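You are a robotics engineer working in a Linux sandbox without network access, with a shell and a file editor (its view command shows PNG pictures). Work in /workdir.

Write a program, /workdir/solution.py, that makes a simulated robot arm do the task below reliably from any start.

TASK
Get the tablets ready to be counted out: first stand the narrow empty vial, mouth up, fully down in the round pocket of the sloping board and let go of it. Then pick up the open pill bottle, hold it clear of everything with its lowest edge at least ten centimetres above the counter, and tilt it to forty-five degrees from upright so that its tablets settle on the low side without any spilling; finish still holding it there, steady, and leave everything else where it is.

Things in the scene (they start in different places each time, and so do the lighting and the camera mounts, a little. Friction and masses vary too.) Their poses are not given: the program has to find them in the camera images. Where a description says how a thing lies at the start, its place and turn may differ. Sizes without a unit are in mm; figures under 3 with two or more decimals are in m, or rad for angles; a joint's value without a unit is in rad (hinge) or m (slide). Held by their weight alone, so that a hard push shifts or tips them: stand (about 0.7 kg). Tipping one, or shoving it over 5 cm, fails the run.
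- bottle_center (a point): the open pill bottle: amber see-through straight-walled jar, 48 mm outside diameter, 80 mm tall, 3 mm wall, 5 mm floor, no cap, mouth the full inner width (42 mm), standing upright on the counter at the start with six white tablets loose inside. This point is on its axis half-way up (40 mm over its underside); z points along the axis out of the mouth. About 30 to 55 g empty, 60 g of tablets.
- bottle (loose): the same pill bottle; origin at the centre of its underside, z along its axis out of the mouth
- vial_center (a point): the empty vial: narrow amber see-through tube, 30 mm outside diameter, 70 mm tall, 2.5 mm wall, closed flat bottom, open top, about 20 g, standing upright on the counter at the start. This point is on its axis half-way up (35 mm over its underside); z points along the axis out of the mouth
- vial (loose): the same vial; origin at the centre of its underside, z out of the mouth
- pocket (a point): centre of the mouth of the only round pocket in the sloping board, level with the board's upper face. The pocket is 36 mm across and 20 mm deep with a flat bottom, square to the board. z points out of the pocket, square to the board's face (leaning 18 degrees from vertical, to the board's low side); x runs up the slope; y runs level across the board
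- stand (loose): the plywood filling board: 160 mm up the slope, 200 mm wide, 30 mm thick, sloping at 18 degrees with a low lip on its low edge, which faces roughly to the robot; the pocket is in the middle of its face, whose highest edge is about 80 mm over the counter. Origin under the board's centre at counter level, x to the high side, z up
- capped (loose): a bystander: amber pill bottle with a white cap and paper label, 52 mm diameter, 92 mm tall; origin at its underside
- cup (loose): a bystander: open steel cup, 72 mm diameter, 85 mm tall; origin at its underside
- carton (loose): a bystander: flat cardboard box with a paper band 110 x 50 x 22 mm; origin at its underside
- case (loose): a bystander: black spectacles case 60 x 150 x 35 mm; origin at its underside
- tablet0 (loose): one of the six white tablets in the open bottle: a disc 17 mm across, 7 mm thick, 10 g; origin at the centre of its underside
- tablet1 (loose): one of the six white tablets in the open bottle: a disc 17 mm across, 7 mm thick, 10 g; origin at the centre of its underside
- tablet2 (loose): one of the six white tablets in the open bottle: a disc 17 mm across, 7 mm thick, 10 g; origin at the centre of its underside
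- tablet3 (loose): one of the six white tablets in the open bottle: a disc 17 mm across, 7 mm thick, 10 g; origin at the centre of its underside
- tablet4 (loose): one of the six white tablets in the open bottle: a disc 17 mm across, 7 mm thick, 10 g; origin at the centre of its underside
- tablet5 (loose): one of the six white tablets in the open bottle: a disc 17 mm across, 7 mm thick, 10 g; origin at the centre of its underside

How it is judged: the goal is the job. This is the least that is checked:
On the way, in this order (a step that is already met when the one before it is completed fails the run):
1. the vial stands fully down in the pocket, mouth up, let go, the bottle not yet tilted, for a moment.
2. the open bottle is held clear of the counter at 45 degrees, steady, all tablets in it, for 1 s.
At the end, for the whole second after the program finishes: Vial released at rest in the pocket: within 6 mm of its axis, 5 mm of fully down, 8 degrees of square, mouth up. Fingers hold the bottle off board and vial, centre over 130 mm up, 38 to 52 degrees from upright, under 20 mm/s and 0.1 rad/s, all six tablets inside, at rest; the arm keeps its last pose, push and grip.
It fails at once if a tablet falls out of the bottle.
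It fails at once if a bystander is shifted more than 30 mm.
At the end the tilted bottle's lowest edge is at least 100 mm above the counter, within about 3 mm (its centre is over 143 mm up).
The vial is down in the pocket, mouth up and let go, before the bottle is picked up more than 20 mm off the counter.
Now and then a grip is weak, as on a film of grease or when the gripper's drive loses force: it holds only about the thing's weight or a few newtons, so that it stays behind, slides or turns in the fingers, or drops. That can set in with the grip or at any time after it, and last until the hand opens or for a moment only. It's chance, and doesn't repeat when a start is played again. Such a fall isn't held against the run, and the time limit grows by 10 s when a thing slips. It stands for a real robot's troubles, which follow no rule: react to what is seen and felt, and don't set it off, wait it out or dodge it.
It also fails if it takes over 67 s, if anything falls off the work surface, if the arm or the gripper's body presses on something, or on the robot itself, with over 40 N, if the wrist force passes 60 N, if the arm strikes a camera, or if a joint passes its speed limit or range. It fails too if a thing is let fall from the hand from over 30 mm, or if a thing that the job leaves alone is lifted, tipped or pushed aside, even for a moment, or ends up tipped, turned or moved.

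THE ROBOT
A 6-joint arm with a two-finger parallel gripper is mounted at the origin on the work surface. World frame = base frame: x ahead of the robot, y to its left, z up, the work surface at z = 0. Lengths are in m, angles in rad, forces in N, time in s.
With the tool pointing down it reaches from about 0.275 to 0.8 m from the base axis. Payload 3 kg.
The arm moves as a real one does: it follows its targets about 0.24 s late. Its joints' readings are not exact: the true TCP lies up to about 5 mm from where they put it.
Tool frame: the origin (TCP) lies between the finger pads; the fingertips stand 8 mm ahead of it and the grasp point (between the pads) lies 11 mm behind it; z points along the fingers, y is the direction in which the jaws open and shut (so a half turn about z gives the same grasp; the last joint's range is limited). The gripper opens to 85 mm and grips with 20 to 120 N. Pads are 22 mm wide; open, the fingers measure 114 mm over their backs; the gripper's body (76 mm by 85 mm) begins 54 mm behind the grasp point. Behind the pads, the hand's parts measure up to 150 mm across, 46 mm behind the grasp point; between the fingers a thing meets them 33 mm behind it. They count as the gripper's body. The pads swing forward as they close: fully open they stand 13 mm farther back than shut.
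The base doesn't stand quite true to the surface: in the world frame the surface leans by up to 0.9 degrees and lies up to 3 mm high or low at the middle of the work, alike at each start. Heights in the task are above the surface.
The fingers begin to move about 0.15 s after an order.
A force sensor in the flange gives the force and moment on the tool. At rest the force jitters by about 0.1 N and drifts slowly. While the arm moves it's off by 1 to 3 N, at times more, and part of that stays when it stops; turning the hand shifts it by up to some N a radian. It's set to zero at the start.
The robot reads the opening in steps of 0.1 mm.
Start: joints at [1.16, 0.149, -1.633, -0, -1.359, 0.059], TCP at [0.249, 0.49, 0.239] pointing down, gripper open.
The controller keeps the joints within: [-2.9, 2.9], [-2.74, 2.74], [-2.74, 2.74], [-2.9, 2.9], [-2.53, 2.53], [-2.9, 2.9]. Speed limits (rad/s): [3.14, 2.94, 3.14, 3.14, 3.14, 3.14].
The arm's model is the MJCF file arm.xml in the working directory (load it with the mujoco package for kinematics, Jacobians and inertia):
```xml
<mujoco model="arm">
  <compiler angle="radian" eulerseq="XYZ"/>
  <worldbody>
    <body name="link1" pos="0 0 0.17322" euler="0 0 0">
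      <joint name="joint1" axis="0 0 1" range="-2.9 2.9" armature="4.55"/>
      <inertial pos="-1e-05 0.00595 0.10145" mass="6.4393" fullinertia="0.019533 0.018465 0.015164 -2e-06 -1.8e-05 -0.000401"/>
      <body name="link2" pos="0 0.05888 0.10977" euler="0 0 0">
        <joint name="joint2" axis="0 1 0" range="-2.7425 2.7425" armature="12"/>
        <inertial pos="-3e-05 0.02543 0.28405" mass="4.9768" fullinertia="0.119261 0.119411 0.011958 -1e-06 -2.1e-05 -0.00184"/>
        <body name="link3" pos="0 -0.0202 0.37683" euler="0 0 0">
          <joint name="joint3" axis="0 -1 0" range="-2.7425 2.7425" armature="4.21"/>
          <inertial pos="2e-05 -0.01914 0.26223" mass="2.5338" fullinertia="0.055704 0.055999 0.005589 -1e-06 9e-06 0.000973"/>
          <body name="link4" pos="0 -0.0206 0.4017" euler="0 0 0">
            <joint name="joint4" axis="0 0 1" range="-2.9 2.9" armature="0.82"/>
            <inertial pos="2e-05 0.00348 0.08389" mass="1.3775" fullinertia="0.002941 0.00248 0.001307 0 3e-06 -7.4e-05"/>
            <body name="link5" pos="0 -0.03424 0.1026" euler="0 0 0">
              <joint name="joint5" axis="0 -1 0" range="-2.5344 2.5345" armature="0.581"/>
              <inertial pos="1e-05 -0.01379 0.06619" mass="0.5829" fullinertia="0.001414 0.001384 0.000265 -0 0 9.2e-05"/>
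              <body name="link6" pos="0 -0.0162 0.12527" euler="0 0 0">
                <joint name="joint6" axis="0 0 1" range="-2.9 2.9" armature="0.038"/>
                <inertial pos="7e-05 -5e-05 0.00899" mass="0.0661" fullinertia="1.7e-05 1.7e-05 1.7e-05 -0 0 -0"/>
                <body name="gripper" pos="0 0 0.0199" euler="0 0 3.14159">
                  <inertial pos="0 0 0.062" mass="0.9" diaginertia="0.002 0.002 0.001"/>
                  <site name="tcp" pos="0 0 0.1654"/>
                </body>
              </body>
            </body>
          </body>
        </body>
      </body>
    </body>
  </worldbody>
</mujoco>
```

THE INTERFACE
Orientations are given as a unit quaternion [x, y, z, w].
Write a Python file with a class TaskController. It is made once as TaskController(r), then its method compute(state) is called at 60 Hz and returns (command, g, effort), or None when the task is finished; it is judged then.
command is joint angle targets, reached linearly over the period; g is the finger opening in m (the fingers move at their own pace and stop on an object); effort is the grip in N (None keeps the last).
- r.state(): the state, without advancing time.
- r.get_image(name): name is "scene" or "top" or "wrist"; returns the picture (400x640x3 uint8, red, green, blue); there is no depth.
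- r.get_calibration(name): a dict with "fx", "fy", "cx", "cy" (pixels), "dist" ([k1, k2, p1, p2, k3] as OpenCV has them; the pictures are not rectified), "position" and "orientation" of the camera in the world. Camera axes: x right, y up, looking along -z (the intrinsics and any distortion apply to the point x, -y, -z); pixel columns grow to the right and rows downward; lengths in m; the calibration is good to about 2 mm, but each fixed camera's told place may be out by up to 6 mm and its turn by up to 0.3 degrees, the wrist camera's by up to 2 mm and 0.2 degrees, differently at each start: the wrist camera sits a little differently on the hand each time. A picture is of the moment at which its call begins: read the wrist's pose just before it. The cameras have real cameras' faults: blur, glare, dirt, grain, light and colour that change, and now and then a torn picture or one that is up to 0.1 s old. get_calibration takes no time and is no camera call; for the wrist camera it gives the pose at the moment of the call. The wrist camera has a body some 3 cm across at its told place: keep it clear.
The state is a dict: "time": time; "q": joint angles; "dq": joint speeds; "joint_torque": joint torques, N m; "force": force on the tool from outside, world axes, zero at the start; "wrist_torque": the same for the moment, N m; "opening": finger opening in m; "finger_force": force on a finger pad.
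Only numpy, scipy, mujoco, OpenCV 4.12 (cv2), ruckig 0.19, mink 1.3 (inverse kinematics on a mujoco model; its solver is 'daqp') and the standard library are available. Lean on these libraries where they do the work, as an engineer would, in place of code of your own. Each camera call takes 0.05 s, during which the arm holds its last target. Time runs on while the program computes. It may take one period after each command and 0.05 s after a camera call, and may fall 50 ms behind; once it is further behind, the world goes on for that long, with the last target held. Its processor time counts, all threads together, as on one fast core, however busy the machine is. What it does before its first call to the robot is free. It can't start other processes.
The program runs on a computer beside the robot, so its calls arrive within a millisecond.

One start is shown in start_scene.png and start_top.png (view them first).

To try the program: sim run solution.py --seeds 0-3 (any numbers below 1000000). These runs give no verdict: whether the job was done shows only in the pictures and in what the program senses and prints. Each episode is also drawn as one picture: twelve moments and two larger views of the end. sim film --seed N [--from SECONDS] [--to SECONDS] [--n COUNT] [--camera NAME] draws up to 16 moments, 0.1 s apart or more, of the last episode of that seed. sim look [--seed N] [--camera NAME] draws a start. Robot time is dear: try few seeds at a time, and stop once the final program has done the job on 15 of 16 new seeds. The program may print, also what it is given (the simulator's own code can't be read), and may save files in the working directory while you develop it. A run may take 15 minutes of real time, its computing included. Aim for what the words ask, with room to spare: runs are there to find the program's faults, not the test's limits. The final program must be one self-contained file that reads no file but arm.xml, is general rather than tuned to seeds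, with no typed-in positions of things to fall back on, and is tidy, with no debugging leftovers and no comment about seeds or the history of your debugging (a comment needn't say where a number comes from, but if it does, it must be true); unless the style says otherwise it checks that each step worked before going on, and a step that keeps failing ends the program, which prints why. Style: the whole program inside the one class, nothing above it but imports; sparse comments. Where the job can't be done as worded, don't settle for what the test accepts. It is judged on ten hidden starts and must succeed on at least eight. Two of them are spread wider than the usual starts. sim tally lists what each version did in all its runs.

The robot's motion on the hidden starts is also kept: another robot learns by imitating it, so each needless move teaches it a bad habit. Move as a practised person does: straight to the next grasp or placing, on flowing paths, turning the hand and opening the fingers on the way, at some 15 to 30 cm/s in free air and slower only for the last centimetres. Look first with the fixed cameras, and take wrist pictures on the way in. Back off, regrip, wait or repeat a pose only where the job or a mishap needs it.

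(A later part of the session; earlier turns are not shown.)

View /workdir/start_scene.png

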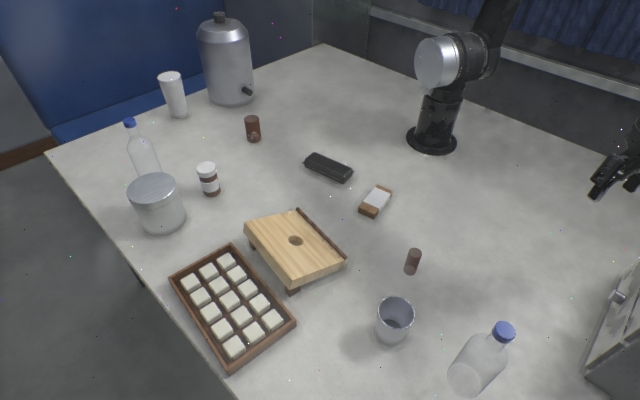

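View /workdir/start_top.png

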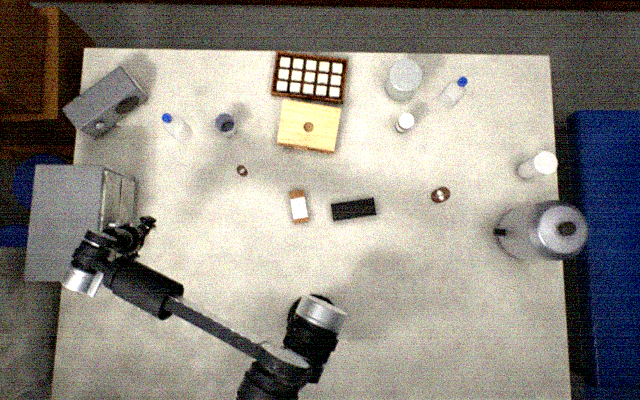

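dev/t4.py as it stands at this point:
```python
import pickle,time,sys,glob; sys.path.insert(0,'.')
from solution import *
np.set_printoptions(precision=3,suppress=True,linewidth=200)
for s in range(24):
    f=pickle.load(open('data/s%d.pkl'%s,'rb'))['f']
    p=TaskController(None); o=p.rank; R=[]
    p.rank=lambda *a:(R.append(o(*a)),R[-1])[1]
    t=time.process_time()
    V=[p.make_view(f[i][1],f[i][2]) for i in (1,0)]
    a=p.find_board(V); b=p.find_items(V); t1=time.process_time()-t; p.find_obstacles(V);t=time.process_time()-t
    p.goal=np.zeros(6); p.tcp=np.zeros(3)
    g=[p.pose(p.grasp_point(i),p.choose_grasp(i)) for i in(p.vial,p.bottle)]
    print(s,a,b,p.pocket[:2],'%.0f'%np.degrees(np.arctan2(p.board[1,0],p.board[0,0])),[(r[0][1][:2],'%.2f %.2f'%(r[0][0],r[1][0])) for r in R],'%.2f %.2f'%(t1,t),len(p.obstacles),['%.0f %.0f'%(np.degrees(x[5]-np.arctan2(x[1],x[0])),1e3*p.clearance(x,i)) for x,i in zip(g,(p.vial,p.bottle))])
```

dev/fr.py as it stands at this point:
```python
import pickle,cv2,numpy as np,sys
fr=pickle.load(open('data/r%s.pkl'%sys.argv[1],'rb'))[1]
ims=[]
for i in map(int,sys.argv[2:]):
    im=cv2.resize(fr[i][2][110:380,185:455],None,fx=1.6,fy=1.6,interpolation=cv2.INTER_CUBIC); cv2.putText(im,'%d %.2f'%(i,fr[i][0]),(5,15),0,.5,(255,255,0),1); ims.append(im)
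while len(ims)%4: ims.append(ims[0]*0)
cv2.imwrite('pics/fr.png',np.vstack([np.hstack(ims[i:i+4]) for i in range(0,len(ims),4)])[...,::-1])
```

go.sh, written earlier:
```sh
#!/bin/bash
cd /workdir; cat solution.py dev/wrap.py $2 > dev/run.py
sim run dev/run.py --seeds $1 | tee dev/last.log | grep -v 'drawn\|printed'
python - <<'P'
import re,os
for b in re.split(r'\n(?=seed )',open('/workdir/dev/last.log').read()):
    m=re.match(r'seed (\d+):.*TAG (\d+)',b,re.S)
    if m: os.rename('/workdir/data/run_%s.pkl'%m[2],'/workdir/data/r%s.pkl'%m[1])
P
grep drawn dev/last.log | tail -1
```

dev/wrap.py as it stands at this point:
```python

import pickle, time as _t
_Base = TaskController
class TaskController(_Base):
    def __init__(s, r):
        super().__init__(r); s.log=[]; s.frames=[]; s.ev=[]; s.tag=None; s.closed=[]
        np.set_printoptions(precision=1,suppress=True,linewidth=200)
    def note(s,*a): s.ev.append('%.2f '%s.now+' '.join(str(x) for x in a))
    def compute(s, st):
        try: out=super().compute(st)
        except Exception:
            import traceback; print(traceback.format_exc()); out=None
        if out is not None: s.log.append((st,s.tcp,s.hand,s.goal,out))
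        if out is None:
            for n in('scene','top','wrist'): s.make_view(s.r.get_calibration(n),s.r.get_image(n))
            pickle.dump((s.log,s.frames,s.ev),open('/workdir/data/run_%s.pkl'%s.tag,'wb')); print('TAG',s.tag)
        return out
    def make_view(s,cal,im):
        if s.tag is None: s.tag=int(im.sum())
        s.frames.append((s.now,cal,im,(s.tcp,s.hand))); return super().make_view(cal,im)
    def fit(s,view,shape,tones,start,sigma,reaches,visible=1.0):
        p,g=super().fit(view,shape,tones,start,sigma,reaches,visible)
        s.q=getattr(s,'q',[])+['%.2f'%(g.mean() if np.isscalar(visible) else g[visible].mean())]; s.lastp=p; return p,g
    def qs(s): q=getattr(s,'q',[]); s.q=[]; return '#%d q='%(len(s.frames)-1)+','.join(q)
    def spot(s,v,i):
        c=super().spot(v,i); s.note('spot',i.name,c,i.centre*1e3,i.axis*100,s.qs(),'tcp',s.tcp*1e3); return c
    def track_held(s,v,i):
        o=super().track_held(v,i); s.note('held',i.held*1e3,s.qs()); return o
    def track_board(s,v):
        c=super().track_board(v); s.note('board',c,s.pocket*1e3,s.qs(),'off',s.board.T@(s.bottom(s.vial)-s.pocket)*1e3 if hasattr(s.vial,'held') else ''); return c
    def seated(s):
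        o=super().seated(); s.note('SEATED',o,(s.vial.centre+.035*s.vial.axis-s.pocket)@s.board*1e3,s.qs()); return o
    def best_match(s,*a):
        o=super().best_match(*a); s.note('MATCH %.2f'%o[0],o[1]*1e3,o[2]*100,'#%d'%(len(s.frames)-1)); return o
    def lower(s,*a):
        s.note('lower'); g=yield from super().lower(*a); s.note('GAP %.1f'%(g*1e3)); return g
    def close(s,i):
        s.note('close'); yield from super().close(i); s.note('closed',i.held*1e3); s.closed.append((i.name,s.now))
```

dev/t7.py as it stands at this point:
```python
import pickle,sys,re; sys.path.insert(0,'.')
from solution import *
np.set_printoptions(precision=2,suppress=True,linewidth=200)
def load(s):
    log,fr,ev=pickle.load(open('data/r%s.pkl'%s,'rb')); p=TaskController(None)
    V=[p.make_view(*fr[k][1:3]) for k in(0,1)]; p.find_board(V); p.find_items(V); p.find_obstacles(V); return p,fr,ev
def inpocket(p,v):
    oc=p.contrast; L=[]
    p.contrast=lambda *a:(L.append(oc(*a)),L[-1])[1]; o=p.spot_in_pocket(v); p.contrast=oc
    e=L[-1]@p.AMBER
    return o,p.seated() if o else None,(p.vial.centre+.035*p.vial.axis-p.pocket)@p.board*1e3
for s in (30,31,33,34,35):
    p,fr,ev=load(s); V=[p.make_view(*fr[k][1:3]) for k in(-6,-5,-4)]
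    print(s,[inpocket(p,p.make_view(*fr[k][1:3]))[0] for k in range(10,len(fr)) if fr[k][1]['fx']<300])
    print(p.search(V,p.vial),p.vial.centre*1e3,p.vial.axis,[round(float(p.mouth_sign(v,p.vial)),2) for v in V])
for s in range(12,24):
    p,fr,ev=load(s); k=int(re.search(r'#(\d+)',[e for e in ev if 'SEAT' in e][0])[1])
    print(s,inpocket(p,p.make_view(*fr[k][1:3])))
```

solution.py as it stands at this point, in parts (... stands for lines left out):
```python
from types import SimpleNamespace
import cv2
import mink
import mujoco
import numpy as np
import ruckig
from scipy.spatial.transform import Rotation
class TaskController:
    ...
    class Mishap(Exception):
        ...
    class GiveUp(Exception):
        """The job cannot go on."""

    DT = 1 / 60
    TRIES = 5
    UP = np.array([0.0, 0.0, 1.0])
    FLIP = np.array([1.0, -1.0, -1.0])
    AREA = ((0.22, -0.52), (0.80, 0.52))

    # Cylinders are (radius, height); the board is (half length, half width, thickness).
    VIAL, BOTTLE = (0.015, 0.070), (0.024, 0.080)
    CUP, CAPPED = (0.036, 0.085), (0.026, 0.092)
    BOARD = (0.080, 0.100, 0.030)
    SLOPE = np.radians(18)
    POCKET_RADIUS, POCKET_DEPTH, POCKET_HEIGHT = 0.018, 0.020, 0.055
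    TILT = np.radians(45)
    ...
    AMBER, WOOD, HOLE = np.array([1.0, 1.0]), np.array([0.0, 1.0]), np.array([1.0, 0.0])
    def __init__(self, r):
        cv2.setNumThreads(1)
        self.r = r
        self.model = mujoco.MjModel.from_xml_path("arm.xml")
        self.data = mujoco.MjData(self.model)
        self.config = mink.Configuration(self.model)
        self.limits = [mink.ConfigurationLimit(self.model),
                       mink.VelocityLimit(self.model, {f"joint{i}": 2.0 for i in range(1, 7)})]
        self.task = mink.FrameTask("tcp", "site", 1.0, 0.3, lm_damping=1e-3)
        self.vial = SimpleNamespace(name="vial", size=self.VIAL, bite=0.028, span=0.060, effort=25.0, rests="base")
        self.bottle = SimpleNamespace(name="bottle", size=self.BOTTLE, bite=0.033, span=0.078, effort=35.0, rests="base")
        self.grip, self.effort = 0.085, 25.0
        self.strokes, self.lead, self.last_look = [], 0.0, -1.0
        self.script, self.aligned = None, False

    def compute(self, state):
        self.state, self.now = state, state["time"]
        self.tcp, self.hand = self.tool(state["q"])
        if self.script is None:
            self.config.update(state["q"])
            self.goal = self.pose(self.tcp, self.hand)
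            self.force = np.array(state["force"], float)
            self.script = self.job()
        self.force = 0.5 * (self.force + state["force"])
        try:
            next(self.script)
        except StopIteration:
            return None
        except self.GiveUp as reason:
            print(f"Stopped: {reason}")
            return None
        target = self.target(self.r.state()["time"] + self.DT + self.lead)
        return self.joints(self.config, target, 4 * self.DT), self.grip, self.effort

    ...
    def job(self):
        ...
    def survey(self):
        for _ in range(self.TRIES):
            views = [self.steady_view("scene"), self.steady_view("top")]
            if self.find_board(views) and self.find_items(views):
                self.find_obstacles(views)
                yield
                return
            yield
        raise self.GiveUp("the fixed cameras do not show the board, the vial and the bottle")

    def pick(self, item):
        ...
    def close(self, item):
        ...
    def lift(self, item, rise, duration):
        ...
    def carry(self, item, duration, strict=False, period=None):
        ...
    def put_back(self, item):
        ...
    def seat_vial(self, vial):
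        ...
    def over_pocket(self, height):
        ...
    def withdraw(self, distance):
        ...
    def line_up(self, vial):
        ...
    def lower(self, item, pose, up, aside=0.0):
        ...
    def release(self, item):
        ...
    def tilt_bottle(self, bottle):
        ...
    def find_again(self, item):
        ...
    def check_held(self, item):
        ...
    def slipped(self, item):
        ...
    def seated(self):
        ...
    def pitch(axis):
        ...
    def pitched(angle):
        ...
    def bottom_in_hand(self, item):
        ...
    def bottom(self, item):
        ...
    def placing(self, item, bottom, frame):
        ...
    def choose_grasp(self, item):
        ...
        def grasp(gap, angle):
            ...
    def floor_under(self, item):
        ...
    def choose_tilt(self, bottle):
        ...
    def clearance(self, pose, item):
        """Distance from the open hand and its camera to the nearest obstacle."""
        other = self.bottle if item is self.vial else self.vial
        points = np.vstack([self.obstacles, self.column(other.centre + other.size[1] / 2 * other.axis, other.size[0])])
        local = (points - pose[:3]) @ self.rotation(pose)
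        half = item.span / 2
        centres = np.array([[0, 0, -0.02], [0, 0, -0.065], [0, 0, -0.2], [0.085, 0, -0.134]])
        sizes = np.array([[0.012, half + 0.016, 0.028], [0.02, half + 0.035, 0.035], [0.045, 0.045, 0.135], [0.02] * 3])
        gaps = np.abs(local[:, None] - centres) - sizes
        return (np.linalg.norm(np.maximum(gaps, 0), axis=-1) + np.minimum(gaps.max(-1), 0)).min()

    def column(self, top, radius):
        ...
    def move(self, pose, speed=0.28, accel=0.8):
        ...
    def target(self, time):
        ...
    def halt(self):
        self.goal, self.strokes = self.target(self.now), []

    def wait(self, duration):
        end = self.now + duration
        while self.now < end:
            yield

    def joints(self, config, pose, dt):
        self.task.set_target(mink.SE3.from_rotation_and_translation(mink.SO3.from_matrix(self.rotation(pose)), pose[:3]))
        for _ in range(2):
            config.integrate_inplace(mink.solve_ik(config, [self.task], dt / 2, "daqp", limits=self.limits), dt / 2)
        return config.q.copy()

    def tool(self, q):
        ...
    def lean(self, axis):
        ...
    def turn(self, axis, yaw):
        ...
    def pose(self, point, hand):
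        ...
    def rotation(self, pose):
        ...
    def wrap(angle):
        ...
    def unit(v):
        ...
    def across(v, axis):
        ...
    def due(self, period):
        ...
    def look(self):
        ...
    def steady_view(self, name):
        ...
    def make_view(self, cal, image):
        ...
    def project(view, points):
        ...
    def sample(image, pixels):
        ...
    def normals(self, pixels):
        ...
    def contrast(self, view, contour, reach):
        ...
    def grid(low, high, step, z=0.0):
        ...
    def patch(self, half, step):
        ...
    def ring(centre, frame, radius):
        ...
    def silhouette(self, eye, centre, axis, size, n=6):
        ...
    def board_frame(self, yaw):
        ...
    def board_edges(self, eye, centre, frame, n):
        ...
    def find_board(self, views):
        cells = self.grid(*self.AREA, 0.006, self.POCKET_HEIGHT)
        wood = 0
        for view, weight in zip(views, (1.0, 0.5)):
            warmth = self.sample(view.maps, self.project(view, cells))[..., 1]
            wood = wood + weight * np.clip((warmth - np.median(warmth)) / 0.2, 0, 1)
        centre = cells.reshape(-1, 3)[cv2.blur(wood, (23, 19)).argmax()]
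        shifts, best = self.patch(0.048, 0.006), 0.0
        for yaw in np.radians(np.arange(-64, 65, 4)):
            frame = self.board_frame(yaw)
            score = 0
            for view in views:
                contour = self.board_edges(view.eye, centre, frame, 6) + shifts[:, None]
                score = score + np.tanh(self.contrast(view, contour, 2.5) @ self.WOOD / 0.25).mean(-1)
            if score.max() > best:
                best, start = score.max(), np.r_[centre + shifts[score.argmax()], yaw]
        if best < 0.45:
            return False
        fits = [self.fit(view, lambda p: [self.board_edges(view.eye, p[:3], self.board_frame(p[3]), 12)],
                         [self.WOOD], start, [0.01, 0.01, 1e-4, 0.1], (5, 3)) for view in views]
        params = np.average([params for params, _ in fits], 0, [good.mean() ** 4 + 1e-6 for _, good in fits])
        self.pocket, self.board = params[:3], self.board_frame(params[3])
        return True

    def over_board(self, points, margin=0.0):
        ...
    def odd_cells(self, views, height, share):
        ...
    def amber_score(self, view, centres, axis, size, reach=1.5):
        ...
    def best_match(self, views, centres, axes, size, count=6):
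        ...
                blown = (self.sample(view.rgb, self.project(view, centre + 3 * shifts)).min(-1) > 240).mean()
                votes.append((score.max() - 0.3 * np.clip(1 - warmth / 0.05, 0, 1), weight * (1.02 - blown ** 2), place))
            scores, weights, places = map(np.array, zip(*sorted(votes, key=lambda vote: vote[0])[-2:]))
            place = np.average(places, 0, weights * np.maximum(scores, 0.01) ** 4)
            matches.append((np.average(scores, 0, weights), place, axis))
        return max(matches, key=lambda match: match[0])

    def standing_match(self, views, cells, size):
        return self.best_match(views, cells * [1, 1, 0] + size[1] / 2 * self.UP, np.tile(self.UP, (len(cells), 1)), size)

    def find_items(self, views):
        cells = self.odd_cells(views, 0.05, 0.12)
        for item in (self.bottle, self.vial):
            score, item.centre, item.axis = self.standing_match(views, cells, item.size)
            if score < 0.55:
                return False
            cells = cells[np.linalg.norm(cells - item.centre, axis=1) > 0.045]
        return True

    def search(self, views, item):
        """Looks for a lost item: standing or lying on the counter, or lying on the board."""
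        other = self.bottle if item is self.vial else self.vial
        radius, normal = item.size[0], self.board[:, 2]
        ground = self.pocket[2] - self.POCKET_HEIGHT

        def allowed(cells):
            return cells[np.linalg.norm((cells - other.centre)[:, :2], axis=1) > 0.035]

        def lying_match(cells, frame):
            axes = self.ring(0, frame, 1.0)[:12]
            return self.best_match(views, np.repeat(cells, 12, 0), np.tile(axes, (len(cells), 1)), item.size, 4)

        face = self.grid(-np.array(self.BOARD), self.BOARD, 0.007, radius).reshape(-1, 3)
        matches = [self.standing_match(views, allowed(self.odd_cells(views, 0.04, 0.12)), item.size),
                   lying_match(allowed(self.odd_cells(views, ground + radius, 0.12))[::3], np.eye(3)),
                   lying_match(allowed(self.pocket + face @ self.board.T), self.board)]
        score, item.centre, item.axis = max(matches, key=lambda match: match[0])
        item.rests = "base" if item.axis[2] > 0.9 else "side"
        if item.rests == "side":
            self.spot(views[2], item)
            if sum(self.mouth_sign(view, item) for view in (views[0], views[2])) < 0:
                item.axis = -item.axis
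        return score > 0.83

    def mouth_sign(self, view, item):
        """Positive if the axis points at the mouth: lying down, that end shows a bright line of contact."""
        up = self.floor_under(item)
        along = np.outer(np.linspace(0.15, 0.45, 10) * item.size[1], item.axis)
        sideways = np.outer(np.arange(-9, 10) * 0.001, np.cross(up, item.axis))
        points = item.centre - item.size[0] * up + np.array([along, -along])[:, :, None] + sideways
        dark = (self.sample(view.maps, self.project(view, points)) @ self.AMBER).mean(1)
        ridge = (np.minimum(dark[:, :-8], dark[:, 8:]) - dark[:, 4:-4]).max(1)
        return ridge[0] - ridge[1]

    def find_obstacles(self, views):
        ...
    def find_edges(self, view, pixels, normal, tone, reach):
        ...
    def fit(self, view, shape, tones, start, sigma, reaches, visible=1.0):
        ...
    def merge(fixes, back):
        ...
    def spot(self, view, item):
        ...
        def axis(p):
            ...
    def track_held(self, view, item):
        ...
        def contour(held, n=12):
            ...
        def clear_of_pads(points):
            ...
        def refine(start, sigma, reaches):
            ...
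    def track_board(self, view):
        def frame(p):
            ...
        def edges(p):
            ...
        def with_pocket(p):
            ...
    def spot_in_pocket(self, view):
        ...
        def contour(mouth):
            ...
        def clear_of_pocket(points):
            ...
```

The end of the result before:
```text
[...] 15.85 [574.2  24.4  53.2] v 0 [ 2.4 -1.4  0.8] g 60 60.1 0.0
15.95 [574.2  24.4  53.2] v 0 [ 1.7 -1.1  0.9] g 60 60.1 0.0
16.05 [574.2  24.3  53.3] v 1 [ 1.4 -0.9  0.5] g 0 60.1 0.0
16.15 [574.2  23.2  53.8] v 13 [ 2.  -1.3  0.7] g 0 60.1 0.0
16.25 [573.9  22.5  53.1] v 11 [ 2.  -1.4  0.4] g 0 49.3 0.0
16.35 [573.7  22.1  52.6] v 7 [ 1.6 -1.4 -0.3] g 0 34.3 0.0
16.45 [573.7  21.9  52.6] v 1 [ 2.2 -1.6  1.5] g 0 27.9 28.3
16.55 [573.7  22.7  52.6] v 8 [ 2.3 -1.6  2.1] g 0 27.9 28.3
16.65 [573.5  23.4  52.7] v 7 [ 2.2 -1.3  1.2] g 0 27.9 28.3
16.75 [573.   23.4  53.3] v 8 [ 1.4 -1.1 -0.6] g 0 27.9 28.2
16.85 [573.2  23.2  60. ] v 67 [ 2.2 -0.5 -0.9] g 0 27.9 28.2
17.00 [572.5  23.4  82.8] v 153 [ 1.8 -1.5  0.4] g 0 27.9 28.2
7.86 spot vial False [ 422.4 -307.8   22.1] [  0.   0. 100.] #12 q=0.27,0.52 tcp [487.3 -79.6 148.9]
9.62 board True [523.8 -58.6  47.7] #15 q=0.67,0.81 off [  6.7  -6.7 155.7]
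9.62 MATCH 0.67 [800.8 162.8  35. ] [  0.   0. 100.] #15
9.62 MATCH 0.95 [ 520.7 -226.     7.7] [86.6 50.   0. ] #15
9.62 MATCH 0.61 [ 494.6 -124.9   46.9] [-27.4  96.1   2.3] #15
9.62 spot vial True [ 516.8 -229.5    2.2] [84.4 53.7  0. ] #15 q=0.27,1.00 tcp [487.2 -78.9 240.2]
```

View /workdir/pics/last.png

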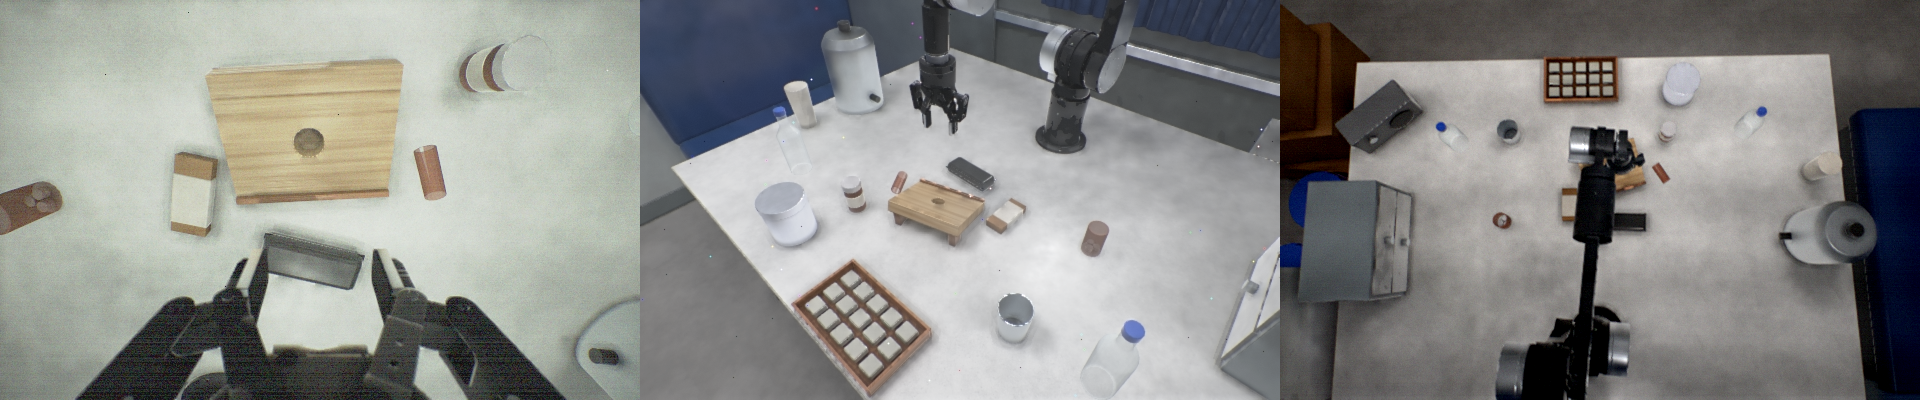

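```bash
cd /workdir; python - <<'E'
s=open('solution.py').read()
def rep(a,b):
    global s
    assert s.count(a)==1,(a,s.count(a)); s=s.replace(a,b)
def between(a,b,new):
    global s
    i=s.index(a); j=s.index(b,i) if b else len(s); s=s[:i]+new+s[j:]
rep("""        target = self.target(self.r.state()["time"] + self.DT + self.lead)
        return self.joints(self.config, target, 4 * self.DT), self.grip, self.effort
""","""        return self.joints(self.r.state()["time"] + self.DT + self.lead), self.grip, self.effort
""")
between("    def joints(","    def tool(",'''    def joints(self, time):
        pose, dt, self.commanded = self.target(time), np.clip(time - self.commanded, self.DT, 0.1) / 2, time
        rotation = mink.SO3.from_matrix(self.rotation(pose))
        self.task.set_target(mink.SE3.from_rotation_and_translation(rotation, pose[:3]))
        for _ in range(2):
            self.config.integrate_inplace(mink.solve_ik(self.config, [self.task], dt, "daqp", limits=self.limits), dt)
        return self.config.q.copy()

''')
rep("self.strokes, self.lead, self.last_look = [], 0.0, -1.0","self.strokes, self.lead, self.commanded, self.last_look = [], 0.0, 0.0, -1.0")
rep("AREA = ((0.22, -0.52), (0.80, 0.52))","AREA = ((0.22, -0.52), (0.75, 0.52))")
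rep("""                self.find_obstacles(views)
""","""                self.find_obstacles(views)
                self.first_views = views
""")
rep('rests="base")\n        self.bottle','rests="base")\n        self.bottle')
between("        self.vial = SimpleNamespace","        self.grip, self.effort = 0.085",'''        # bite: depth of the TCP below the mouth; span: opening on the way in; rests: "base", "side" or "pocket".
        self.vial = SimpleNamespace(name="vial", size=self.VIAL, bite=0.028, span=0.060, effort=25.0,
                                    rests="base", held=None)
        self.bottle = SimpleNamespace(name="bottle", size=self.BOTTLE, bite=0.033, span=0.078, effort=35.0,
                                      rests="base", held=None)
''')
between("    def search(","    def mouth_sign",'''    def search(self, views, item):
        """Looks for a lost item: standing or lying on the counter, or lying on the board."""
        other = self.bottle if item is self.vial else self.vial
        radius, height = item.size
        ground = self.pocket[2] - self.POCKET_HEIGHT

        def match(cells, axes):
            cells = cells[np.linalg.norm((cells - other.centre)[:, :2], axis=1) > 0.035]
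            centres, axes = np.repeat(cells, len(axes), 0), np.tile(axes, (len(cells), 1))
            if item.held is not None:
                # What looked like the item already at the start, in another place, is something else.
                old = np.mean([self.amber_score(view, centres, axes, item.size) for view in self.first_views], 0)
                new = (old < 0.2) | (np.linalg.norm(centres - item.centre, axis=1) < 0.04)
                centres, axes = centres[new], axes[new]
            return self.best_match(views, centres, axes, item.size)

        face = self.pocket + self.grid(-np.array(self.BOARD), self.BOARD, 0.007, radius).reshape(-1, 3) @ self.board.T
        standing = self.odd_cells(views, ground + height / 2, 0.12)
        lying = self.odd_cells(views, ground + radius, 0.12)[::3]
        score, item.centre, item.axis = max(match(standing, self.UP[None]),
                                            match(lying, self.ring(0, np.eye(3), 1.0)[:12]),
                                            match(face, self.ring(0, self.board, 1.0)[:12]), key=lambda m: m[0])
        item.rests = "base" if item.axis[2] > 0.9 else "side"
        if item.rests == "side":
            self.spot(views[2], item)
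            if self.mouth_sign(views[0], item) + self.mouth_sign(views[2], item) < 0:
                item.axis = -item.axis
        return score > 0.8

''')
between("    def standing_match","    def search(",'''    def find_items(self, views):
        cells = self.odd_cells(views, 0.05, 0.13)
        for item in (self.bottle, self.vial):
            cells[:, 2] = item.size[1] / 2
            score, item.centre, item.axis = self.best_match(views, cells, np.tile(self.UP, (len(cells), 1)), item.size)
            if score < 0.55:
                return False
            cells = cells[np.linalg.norm(cells - item.centre, axis=1) > 0.045]
        return True

''')
rep('''"""Distance from the open hand and its camera to the nearest obstacle."""''','''"""Distance from the open hand and its camera to the nearest obstacle or the edge of the arm's reach."""''')
rep("""        return (np.linalg.norm(np.maximum(gaps, 0), axis=-1) + np.minimum(gaps.max(-1), 0)).min()
""","""        room = (np.linalg.norm(np.maximum(gaps, 0), axis=-1) + np.minimum(gaps.max(-1), 0)).min()
        wrist = pose[:3] - 0.31 * self.rotation(pose)[:, 2]
        return min(room, 0.845 - np.linalg.norm(wrist - 0.283 * self.UP), np.hypot(*wrist[:2]) - 0.22)
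""")
open('solution.py','w').write(s)
w=open('dev/wrap.py').read()
w=w.replace("if hasattr(s.vial,'held')","if s.vial.held is not None")
open('dev/wrap.py','w').write(w)
E
sed -i 's/p.find_obstacles(V); return/p.find_obstacles(V); p.first_views=V; p.vial.held=0; return/' dev/t7.py; python dev/t7.py | head -10
cat > dev/t4.py <<'E'
import pickle,time,sys,glob; sys.path.insert(0,'.')
import solution,builtins
from solution import *
np.set_printoptions(precision=3,suppress=True,linewidth=200)
R=[]
def mx(*a,**k):
    if len(a)==1 and isinstance(a[0],list) and isinstance(a[0][0],tuple): R.append(sorted(a[0],key=lambda m:-m[0]))
    return builtins.max(*a,**k)
solution.max=mx
for fn in sorted(glob.glob('data/s*.pkl')+glob.glob('data/r[0-9]*.pkl')):
    d=pickle.load(open(fn,'rb')); p=TaskController(None); R.clear()
    V=[p.make_view(*d['f'][i][1:3]) for i in (1,0)] if 'f' in d else [p.make_view(*d[1][i][1:3]) for i in (0,1)]
    a=p.find_board(V); b=p.find_items(V); p.find_obstacles(V)
    p.goal=np.zeros(6); p.tcp=np.zeros(3)
    g=[p.choose_grasp(i)() for i in(p.vial,p.bottle)]
    print(fn[5:-4],a,b,p.pocket[:2],[(r[0][1][:2],'%.2f %.2f'%(r[0][0],r[1][0])) for r in R],R[1][1][1][:2],['%.0f %.0f'%(np.degrees(x[5]-np.arctan2(x[1],x[0])),1e3*p.clearance(x,i)) for x,i in zip(g,(p.vial,p.bottle))])
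E
OMP_NUM_THREADS=1 python dev/t4.py; python dev/fr.py 34 24 30 36 38
```

View /workdir/pics/fr.png

```text
30 [False, False, False, False, False, False, False, False, False]
True [332.31  60.68   9.03] [ 1.   -0.07  0.  ] [0.09, 0.31, 0.33]
31 [False, False, False, False, False]
False [586.91 127.7   10.33] [ 0.97 -0.26 -0.  ] [0.09, 0.02, -0.0]
33 [False, False, False, False, False, False, False, False, False, False, False]
True [622.1  114.59   9.23] [ 0.91 -0.41 -0.  ] [0.07, 0.33, 0.22]
34 [False, False, False, False, False, False, False, False, False, False, False, False, False, False, False, False, False, False, False, False, False, False, False, False, False, False, True, False, False, False, False, False, False, False, False, False, False, False, False, False, False, False, False, False, False, False, False]
False [238.85 514.    32.86] [0. 0. 1.] [0.0, 0.0, 0.0]
35 [False, False, False, False, False]
True [ 516.81 -229.53    2.14] [0.84 0.54 0.  ] [0.07, 0.11, 0.25]
r10 True True [0.532 0.067] [(array([ 0.508, -0.139]), '0.99 0.44'), (array([0.551, 0.323]), '0.99 0.53')] [0.4   0.102] ['-10 14', '8 32']
r11 True True [ 0.45  -0.047] [(array([0.524, 0.246]), '0.98 0.58'), (array([ 0.558, -0.186]), '0.93 0.65')] [ 0.566 -0.17 ] ['0 34', '-13 129']
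r12 True True [0.669 0.11 ] [(array([ 0.545, -0.212]), '0.99 0.48'), (array([0.555, 0.382]), '1.00 0.44')] [ 0.462 -0.114] ['0 31', '11 59']
r13 True True [0.655 0.02 ] [(array([ 0.485, -0.356]), '0.99 0.50'), (array([0.516, 0.245]), '0.96 0.50')] [ 0.449 -0.112] ['0 84', '18 152']
r14 True True [0.595 0.007] [(array([0.604, 0.178]), '0.99 0.40'), (array([ 0.53 , -0.357]), '0.99 0.65')] [0.415 0.035] ['0 27', '-48 17']
r15 True True [ 0.576 -0.017] [(array([0.614, 0.24 ]), '0.99 0.45'), (array([ 0.532, -0.348]), '0.98 0.70')] [0.756 0.109] ['0 40', '-11 86']
r16 True True [ 0.574 -0.101] [(array([ 0.339, -0.35 ]), '0.82 0.64'), (array([0.564, 0.216]), '0.99 0.49')] [0.432 0.072] ['0 87', '23 148']
r17 True True [ 0.653 -0.059] [(array([0.418, 0.235]), '0.99 0.44'), (array([ 0.582, -0.282]), '0.98 0.66')] [0.475 0.05 ] ['0 33', '-15 185']
r18 True True [0.524 0.072] [(array([0.56 , 0.336]), '0.97 0.28'), (array([ 0.552, -0.258]), '0.98 0.67')] [ 0.738 -0.111] ['0 43', '-15 72']
r19 True True [0.517 0.026] [(array([0.576, 0.336]), '1.00 0.63'), (array([ 0.511, -0.148]), '0.85 0.57')] [ 0.65  -0.233] ['40 13', '-15 25']
r20 True True [ 0.459 -0.001] [(array([0.598, 0.219]), '1.00 0.39'), (array([ 0.431, -0.297]), '0.99 0.82')] [0.749 0.194] ['0 110', '-10 47']
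r21 True True [0.697 0.102] [(array([0.409, 0.399]), '0.99 0.40'), (array([ 0.462, -0.29 ]), '0.99 0.47')] [0.62  0.212] ['0 108', '-22 160']
r22 True True [0.5   0.083] [(array([0.527, 0.374]), '0.97 0.58'), (array([ 0.391, -0.276]), '0.99 0.71')] [ 0.739 -0.068] ['0 38', '-18 58']
r23 True True [0.556 0.075] [(array([ 0.399, -0.236]), '0.99 0.56'), (array([0.555, 0.309]), '1.00 0.52')] [ 0.397 -0.032] ['0 71', '-35 18']
r30 True True [0.554 0.1  ] [(array([0.602, 0.291]), '1.00 0.39'), (array([ 0.495, -0.31 ]), '0.99 0.43')] [0.426 0.116] ['0 95', '-13 13']
r31 True True [0.552 0.011] [(array([ 0.624, -0.312]), '0.91 0.43'), (array([0.464, 0.281]), '0.99 0.41')] [0.434 0.022] ['0 111', '33 18']
r32 True True [ 0.455 -0.073] [(array([0.596, 0.267]), '0.99 0.43'), (array([ 0.589, -0.193]), '0.99 0.65')] [ 0.511 -0.177] ['0 36', '-12 30']
r33 True True [ 0.574 -0.108] [(array([ 0.357, -0.361]), '1.00 0.63'), (array([0.528, 0.325]), '1.00 0.80')] [0.74 0.06] ['0 49', '23 140']
r34 True True [ 0.641 -0.028] [(array([0.502, 0.342]), '1.00 0.53'), (array([ 0.498, -0.15 ]), '0.99 0.59')] [0.488 0.026] ['0 49', '-17 73']
r35 True True [ 0.529 -0.059] [(array([0.365, 0.302]), '0.98 0.44'), (array([ 0.43, -0.31]), '0.98 0.55')] [0.46  0.084] ['0 87', '-20 189']
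r9 True True [ 0.567 -0.078] [(array([0.421, 0.224]), '0.94 0.56'), (array([ 0.452, -0.17 ]), '0.95 0.61')] [ 0.736 -0.048] ['0 20', '-14 157']
s0 True True [0.593 0.097] [(array([ 0.509, -0.217]), '0.99 0.37'), (array([0.416, 0.293]), '0.84 0.49')] [ 0.624 -0.012] ['0 96', '12 69']
s1 True True [0.571 0.072] [(array([ 0.415, -0.317]), '0.99 0.60'), (array([0.504, 0.361]), '1.00 0.58')] [0.403 0.116] ['0 56', '19 139']
s10 True True [0.532 0.067] [(array([ 0.508, -0.139]), '0.99 0.44'), (array([0.551, 0.323]), '0.99 0.54')] [0.4   0.102] ['-10 14', '8 32']
s11 True True [ 0.45  -0.047] [(array([0.524, 0.246]), '0.98 0.58'), (array([ 0.557, -0.186]), '0.94 0.60')] [ 0.566 -0.17 ] ['0 33', '-13 129']
s12 True True [0.669 0.11 ] [(array([ 0.545, -0.212]), '0.99 0.47'), (array([0.555, 0.382]), '1.00 0.45')] [ 0.464 -0.116] ['0 31', '11 59']
s13 True True [0.656 0.02 ] [(array([ 0.485, -0.356]), '0.99 0.38'), (array([0.517, 0.246]), '0.98 0.50')] [ 0.455 -0.103] ['0 84', '18 152']
s14 True True [0.595 0.007] [(array([0.604, 0.178]), '0.99 0.42'), (array([ 0.531, -0.357]), '0.99 0.63')] [0.415 0.035] ['0 41', '-48 17']
s15 True True [ 0.576 -0.017] [(array([0.614, 0.24 ]), '0.99 0.44'), (array([ 0.532, -0.348]), '0.98 0.70')] [0.758 0.109] ['0 40', '-11 86']
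s16 True True [ 0.574 -0.101] [(array([ 0.338, -0.352]), '0.76 0.66'), (array([0.564, 0.216]), '0.99 0.51')] [0.388 0.016] ['0 87', '23 150']
s17 True True [ 0.653 -0.06 ] [(array([0.419, 0.237]), '0.98 0.43'), (array([ 0.582, -0.282]), '0.98 0.65')] [0.475 0.051] ['0 33', '-15 184']
s18 True True [0.524 0.072] [(array([0.56 , 0.336]), '0.97 0.30'), (array([ 0.552, -0.258]), '0.98 0.66')] [ 0.738 -0.111] ['0 43', '-15 72']
s19 True True [0.517 0.026] [(array([0.576, 0.336]), '1.00 0.64'), (array([ 0.511, -0.148]), '0.85 0.57')] [ 0.651 -0.227] ['40 13', '-15 25']
s2 True True [ 0.61  -0.014] [(array([ 0.577, -0.209]), '1.00 0.50'), (array([0.499, 0.339]), '1.00 0.68')] [ 0.403 -0.   ] ['0 98', '10 25']
s20 True True [ 0.459 -0.   ] [(array([0.598, 0.219]), '1.00 0.39'), (array([ 0.431, -0.296]), '0.99 0.83')] [0.749 0.194] ['0 110', '-10 51']
s21 True True [0.697 0.101] [(array([0.409, 0.399]), '0.99 0.39'), (array([ 0.461, -0.289]), '0.99 0.47')] [0.62  0.212] ['0 109', '-22 160']
s22 True True [0.499 0.083] [(array([0.527, 0.374]), '0.97 0.43'), (array([ 0.391, -0.276]), '0.99 0.72')] [ 0.739 -0.068] ['0 41', '-18 58']
s23 True True [0.556 0.075] [(array([ 0.399, -0.236]), '0.99 0.56'), (array([0.555, 0.309]), '1.00 0.52')] [ 0.397 -0.031] ['0 71', '-35 18']
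s3 True True [0.59  0.082] [(array([ 0.418, -0.39 ]), '0.99 0.60'), (array([0.369, 0.394]), '0.99 0.68')] [ 0.742 -0.019] ['0 195', '21 130']
s4 True True [0.59  0.038] [(array([ 0.515, -0.19 ]), '0.99 0.44'), (array([0.415, 0.218]), '0.99 0.56')] [0.426 0.104] ['10 20', '10 49']
s5 True True [ 0.66  -0.044] [(array([0.426, 0.25 ]), '0.86 0.35'), (array([ 0.373, -0.273]), '0.84 0.39')] [0.415 0.047] ['0 20', '-15 184']
s6 True True [0.599 0.072] [(array([0.512, 0.304]), '0.99 0.45'), (array([ 0.627, -0.222]), '0.99 0.72')] [0.741 0.157] ['0 22', '-15 71']
s7 True True [0.71  0.142] [(array([ 0.607, -0.25 ]), '0.99 0.36'), (array([0.397, 0.361]), '0.99 0.54')] [0.625 0.235] ['0 165', '11 51']
s8 True True [ 0.499 -0.029] [(array([0.566, 0.285]), '0.87 0.43'), (array([ 0.401, -0.197]), '0.96 0.52')] [0.44  0.138] ['0 22', '-13 23']
s9 True True [ 0.567 -0.078] [(array([0.421, 0.224]), '0.93 0.47'), (array([ 0.452, -0.17 ]), '0.95 0.62')] [ 0.735 -0.052] ['0 21', '-14 157']
```

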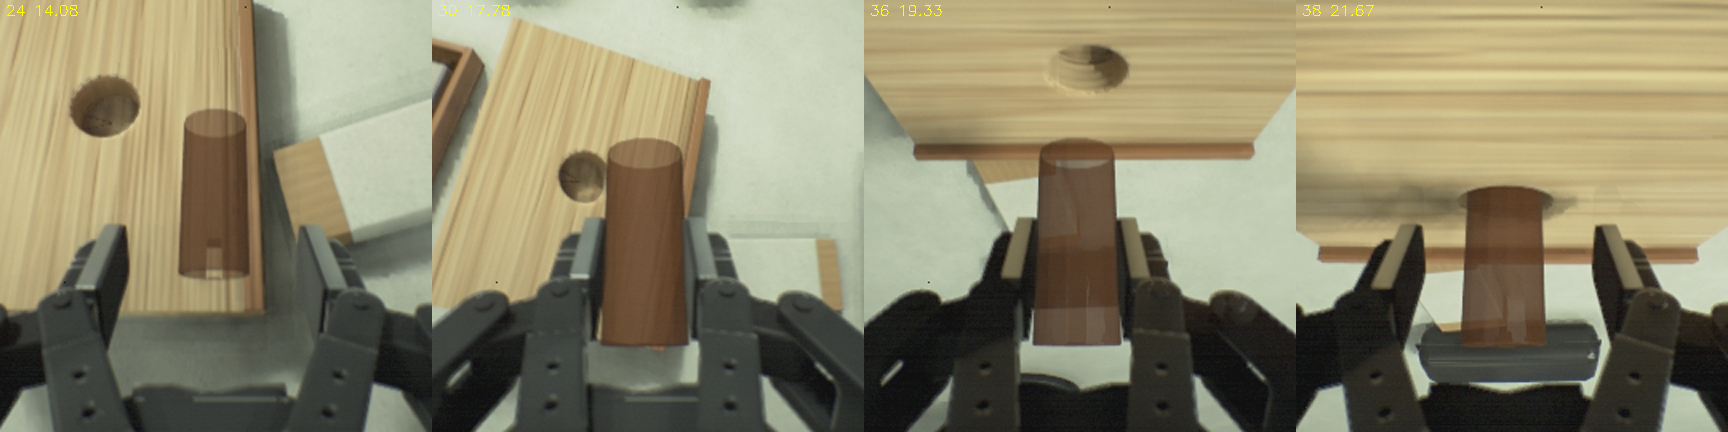

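```bash
cd /workdir; python - <<'E'
s=open('solution.py').read()
def rep(a,b):
    global s
    assert s.count(a)==1,(a,s.count(a)); s=s.replace(a,b)
def between(a,b,new):
    global s
    i=s.index(a); j=s.index(b,i) if b else len(s); s=s[:i]+new+s[j:]
rep("cells = self.grid(*self.AREA, 0.006, self.POCKET_HEIGHT)","cells = self.grid(np.subtract(self.AREA[0], 0.1), np.add(self.AREA[1], 0.1), 0.006, self.POCKET_HEIGHT)")
rep("cv2.blur(wood, (23, 19)).argmax()","cv2.blur(wood, (27, 21), borderType=cv2.BORDER_CONSTANT).argmax()")
rep("""        shifts, best = self.patch(0.048, 0.006), 0.0
""","""        shifts, best = self.patch(0.054, 0.006), 0.0
        mouths = self.ring(centre, self.board_frame(0), self.POCKET_RADIUS) + shifts[:, None]
        pocket = sum(np.tanh(self.contrast(view, mouths, 2.5) @ self.HOLE / 0.25).mean(-1) for view in views)
""")
rep("""np.arange(-64, 65, 4)):
            frame = self.board_frame(yaw)
            score = 0
""","""np.arange(-65, 66, 5)):
            frame = self.board_frame(yaw)
            score = 0.5 * pocket
""")
rep("if best < 0.45:","if best < 0.55:")
between("    def find_items","    def search(",'''    def find_items(self, views):
        cells = self.odd_cells(views, 0.05, 0.13) * [1, 1, 0]

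        def match(item, cells):
            return self.best_match(views, cells + item.size[1] / 2 * self.UP, np.tile(self.UP, (len(cells), 1)), item.size)

        (surer, first), (other, second) = sorted(((item, match(item, cells)) for item in (self.vial, self.bottle)),
                                                 key=lambda pair: -pair[1][0])
        if np.linalg.norm(first[1] - second[1]) < 0.045:
            second = match(other, cells[np.linalg.norm((cells - first[1])[:, :2], axis=1) > 0.045])
        (_, surer.centre, surer.axis), (score, other.centre, other.axis) = first, second
        return score > 0.55

''')
open('solution.py','w').write(s)
E
cat > dev/t9.py <<'E'
exec(open('dev/t4.py').read().split('for fn')[0])
for fn in sorted(glob.glob('data/s*.pkl')+glob.glob('data/r3[0-9].pkl')):
    d=pickle.load(open(fn,'rb')); p=TaskController(None); R.clear()
    V=[p.make_view(*d['f'][i][1:3]) for i in (1,0)] if 'f' in d else [p.make_view(*d[1][i][1:3]) for i in (0,1)]
    t=time.process_time(); a=p.find_board(V); b=p.find_items(V); t=time.process_time()-t
    o=[(p.pocket[:2],round(np.degrees(np.arctan2(p.board[1,0],p.board[0,0]))))]; ref=np.r_[p.pocket,p.vial.centre,p.bottle.centre]; r2=R[1]
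    for k in (1,0):   # one camera blinded
        W=list(V); W[k]=p.make_view(V[k].cal,np.full((400,640,3),255,np.uint8))
        ok=p.find_board(W) and p.find_items(W); o.append((bool(ok),np.round(np.linalg.norm((np.r_[p.pocket,p.vial.centre,p.bottle.centre]-ref).reshape(3,3),axis=1)*1e3)))
    print(fn[5:-4],a,b,'%.2f'%t,o,'%.2f %.2f'%(r2[0][0],r2[1][0]),r2[1][1][:2])
E
OMP_NUM_THREADS=1 python dev/t9.py; sim film --seed 34 --from 22.2 --to 23.0 --n 6 --camera wrist
```

```text
r30 True True 0.21 [(array([0.555, 0.1  ]), 3), (True, array([8., 4., 2.])), (True, array([4., 6., 4.]))] 1.00 0.39 [ 0.7   -0.288]
r31 True True 0.22 [(array([0.552, 0.011]), -1), (True, array([6., 7., 6.])), (True, array([ 4., 11.,  5.]))] 0.91 0.43 [ 0.618 -0.326]
r32 True True 0.24 [(array([ 0.455, -0.073]), -6), (True, array([8., 5., 5.])), (True, array([3., 9., 8.]))] 0.99 0.43 [ 0.286 -0.09 ]
r33 True True 0.21 [(array([ 0.574, -0.108]), -9), (True, array([4., 2., 3.])), (True, array([2., 3., 6.]))] 1.00 0.63 [ 0.366 -0.354]
r34 True True 0.23 [(array([ 0.641, -0.028]), 5), (True, array([5., 2., 2.])), (True, array([2., 4., 2.]))] 1.00 0.53 [ 0.65  -0.312]
r35 True True 0.21 [(array([ 0.529, -0.059]), 16), (True, array([5., 2., 2.])), (True, array([4., 4., 4.]))] 0.98 0.44 [ 0.66 -0.25]
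s0 True True 0.23 [(array([0.593, 0.097]), -17), (True, array([8., 8., 3.])), (True, array([  4., 211.,   5.]))] 0.99 0.37 [ 0.524 -0.19 ]
s1 True True 0.23 [(array([0.571, 0.072]), 16), (True, array([7., 6., 7.])), (True, array([ 5.,  9., 13.]))] 0.99 0.60 [ 0.426 -0.314]
s10 True True 0.23 [(array([0.532, 0.067]), -12), (True, array([4., 1., 4.])), (True, array([2., 2., 7.]))] 0.99 0.44 [0.463 0.143]
s11 True True 0.22 [(array([ 0.45 , -0.048]), -15), (True, array([1., 1., 0.])), (False, array([1., 1., 0.]))] 0.98 0.58 [0.542 0.252]
s12 True True 0.29 [(array([0.669, 0.11 ]), -11), (True, array([2., 2., 3.])), (True, array([1., 4., 5.]))] 0.99 0.47 [ 0.556 -0.194]
s13 True True 0.17 [(array([0.656, 0.02 ]), -8), (True, array([6., 5., 1.])), (True, array([3., 8., 1.]))] 0.99 0.38 [0.498 0.086]
s14 True True 0.23 [(array([0.595, 0.007]), 12), (True, array([6., 4., 2.])), (True, array([2., 7., 2.]))] 0.99 0.42 [0.418 0.03 ]
s15 True True 0.25 [(array([ 0.576, -0.017]), -16), (True, array([4., 3., 2.])), (True, array([1., 5., 2.]))] 0.99 0.44 [0.758 0.114]
s16 True True 0.19 [(array([ 0.576, -0.098]), -5), (True, array([16.,  4., 28.])), (True, array([4., 7., 2.]))] 0.76 0.66 [ 0.356 -0.33 ]
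s17 True True 0.26 [(array([ 0.653, -0.059]), -4), (True, array([8., 6., 4.])), (True, array([ 4., 13.,  9.]))] 0.98 0.43 [0.456 0.036]
s18 True True 0.25 [(array([0.524, 0.072]), -14), (True, array([3., 3., 0.])), (True, array([  3., 407.,   0.]))] 0.97 0.30 [ 0.404 -0.075]
s19 True True 0.23 [(array([0.517, 0.026]), -15), (True, array([4., 6., 4.])), (True, array([2., 4., 7.]))] 1.00 0.64 [ 0.666 -0.213]
s2 True True 0.21 [(array([ 0.61 , -0.014]), -14), (True, array([8., 5., 5.])), (True, array([3., 8., 8.]))] 1.00 0.50 [0.452 0.095]
s20 True True 0.25 [(array([ 0.459, -0.   ]), 1), (True, array([4., 3., 1.])), (True, array([2., 5., 1.]))] 1.00 0.39 [0.744 0.196]
s21 True True 0.24 [(array([0.672, 0.11 ]), -14), (True, array([7., 3., 6.])), (True, array([ 5.,  5., 10.]))] 0.99 0.39 [ 0.41 -0.02]
s22 True True 0.27 [(array([0.499, 0.083]), 5), (True, array([6., 4., 4.])), (True, array([3., 6., 5.]))] 0.97 0.43 [0.326 0.206]
s23 True True 0.26 [(array([0.556, 0.075]), -14), (True, array([6., 4., 4.])), (True, array([3., 7., 7.]))] 0.99 0.56 [0.495 0.169]
s3 True True 0.21 [(array([0.591, 0.081]), 3), (True, array([6., 2., 5.])), (True, array([2., 4., 9.]))] 0.99 0.60 [ 0.426 -0.382]
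s4 True True 0.22 [(array([0.591, 0.038]), -14), (True, array([3., 1., 3.])), (True, array([2., 1., 5.]))] 0.99 0.44 [ 0.526 -0.178]
s5 True True 0.23 [(array([ 0.66 , -0.044]), -7), (True, array([2., 1., 0.])), (True, array([  1., 346.,   2.]))] 0.86 0.35 [0.424 0.07 ]
s6 True True 0.23 [(array([0.599, 0.072]), -4), (True, array([6., 3., 2.])), (True, array([3., 5., 3.]))] 0.99 0.45 [0.424 0.02 ]
s7 True True 0.26 [(array([0.678, 0.148]), -9), (True, array([3., 3., 2.])), (True, array([3., 5., 4.]))] 0.99 0.36 [ 0.724 -0.364]
s8 True True 0.22 [(array([ 0.499, -0.029]), 10), (True, array([6., 5., 1.])), (True, array([  4., 337.,   1.]))] 0.87 0.43 [0.469 0.065]
s9 True True 0.27 [(array([ 0.567, -0.078]), 11), (True, array([1., 1., 3.])), (True, array([248., 151.,   6.]))] 0.93 0.47 [0.402 0.22 ]
picture: /workdir/pics/part_0_34.png
```

View /workdir/pics/part_0_34.png

```bash
cd /workdir; cat > dev/fade.py <<'E'

_B2=TaskController
class TaskController(_B2):
    "bottle: fake fading finger force / brief real slide; vial: one forced failed seat check"
    lied=False
    def compute(s,st):
        c=[t for n,t in s.closed if n=='bottle']
        rng=np.random.default_rng(s.tag or 0); d=rng.uniform(0.6,3.0); kind=(s.tag or 0)%2
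        if len(c)==1 and st['time']>c[0]+d and kind==0 and st['finger_force']>3:
            st=dict(st); st['finger_force']=2.0
        out=super().compute(st)
        if out is not None and len(c)==1 and kind==1:
            if c[0]+.25<st['time']<c[0]+.5: out=(out[0],0.052,out[2])
            s.state=dict(s.state)
        return out
    def check_held(s,i):
        super().check_held(i)
        if i is s.bottle and s.tag%2: i.faded=False
    def seated(s):
        o=super().seated()
        return o and (s.tag%3!=0 or len(s.closed)>1)
E
dev/go.sh 40-43 dev/fade.py
```

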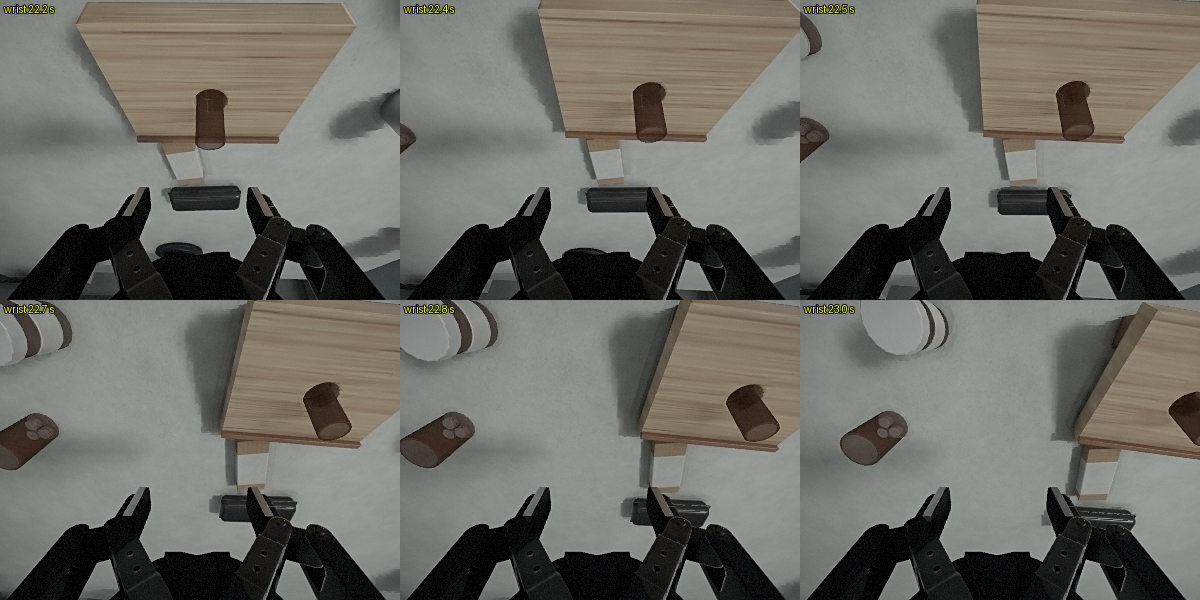

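```text
seed 40: stopped at 13.47 s: the force at the wrist passed 60 N (13.47 s, 0.17 s of it while the program computed)
  peaks (forces smoothed over 0.04 s; joint_speed as a share of its limit): {'wrist_N': 61.47, 'joint_speed': 0.26}
    13.4 s, bottle: it slid out of the fingers
seed 41: stopped at 20.26 s: the force at the wrist passed 60 N (20.26 s, 0.23 s of it while the program computed)
  peaks (forces smoothed over 0.04 s; joint_speed as a share of its limit): {'wrist_N': 68.23, 'joint_speed': 0.29}
    10.9 s, vial: it does not stand square in the pocket
    20.2 s, bottle: it slid out of the fingers
seed 42: ran (29.91 s, 0.31 s of it while the program computed)
  peaks (forces smoothed over 0.04 s; joint_speed as a share of its limit): {'wrist_N': 23.26, 'joint_speed': 0.35}
    8.4 s, vial: it does not stand square in the pocket
    21.6 s, bottle: the grip was weak, so it was put back
    23.3 s, bottle: no firm grip
    24.9 s, bottle: no firm grip
    26.6 s, bottle: no firm grip
    28.4 s, bottle: no firm grip
    Stopped: the bottle step failed 5 times
    TAG 101577768
seed 43: stopped at 11.91 s: the force at the wrist passed 60 N (11.91 s, 0.26 s of it while the program computed)
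  peaks (forces smoothed over 0.04 s; joint_speed as a share of its limit): {'wrist_N': 64.97, 'joint_speed': 0.34}
    11.8 s, bottle: it slid out of the fingers
4 run
seed 43 drawn, picture: /workdir/pics/film_54_43.png
```

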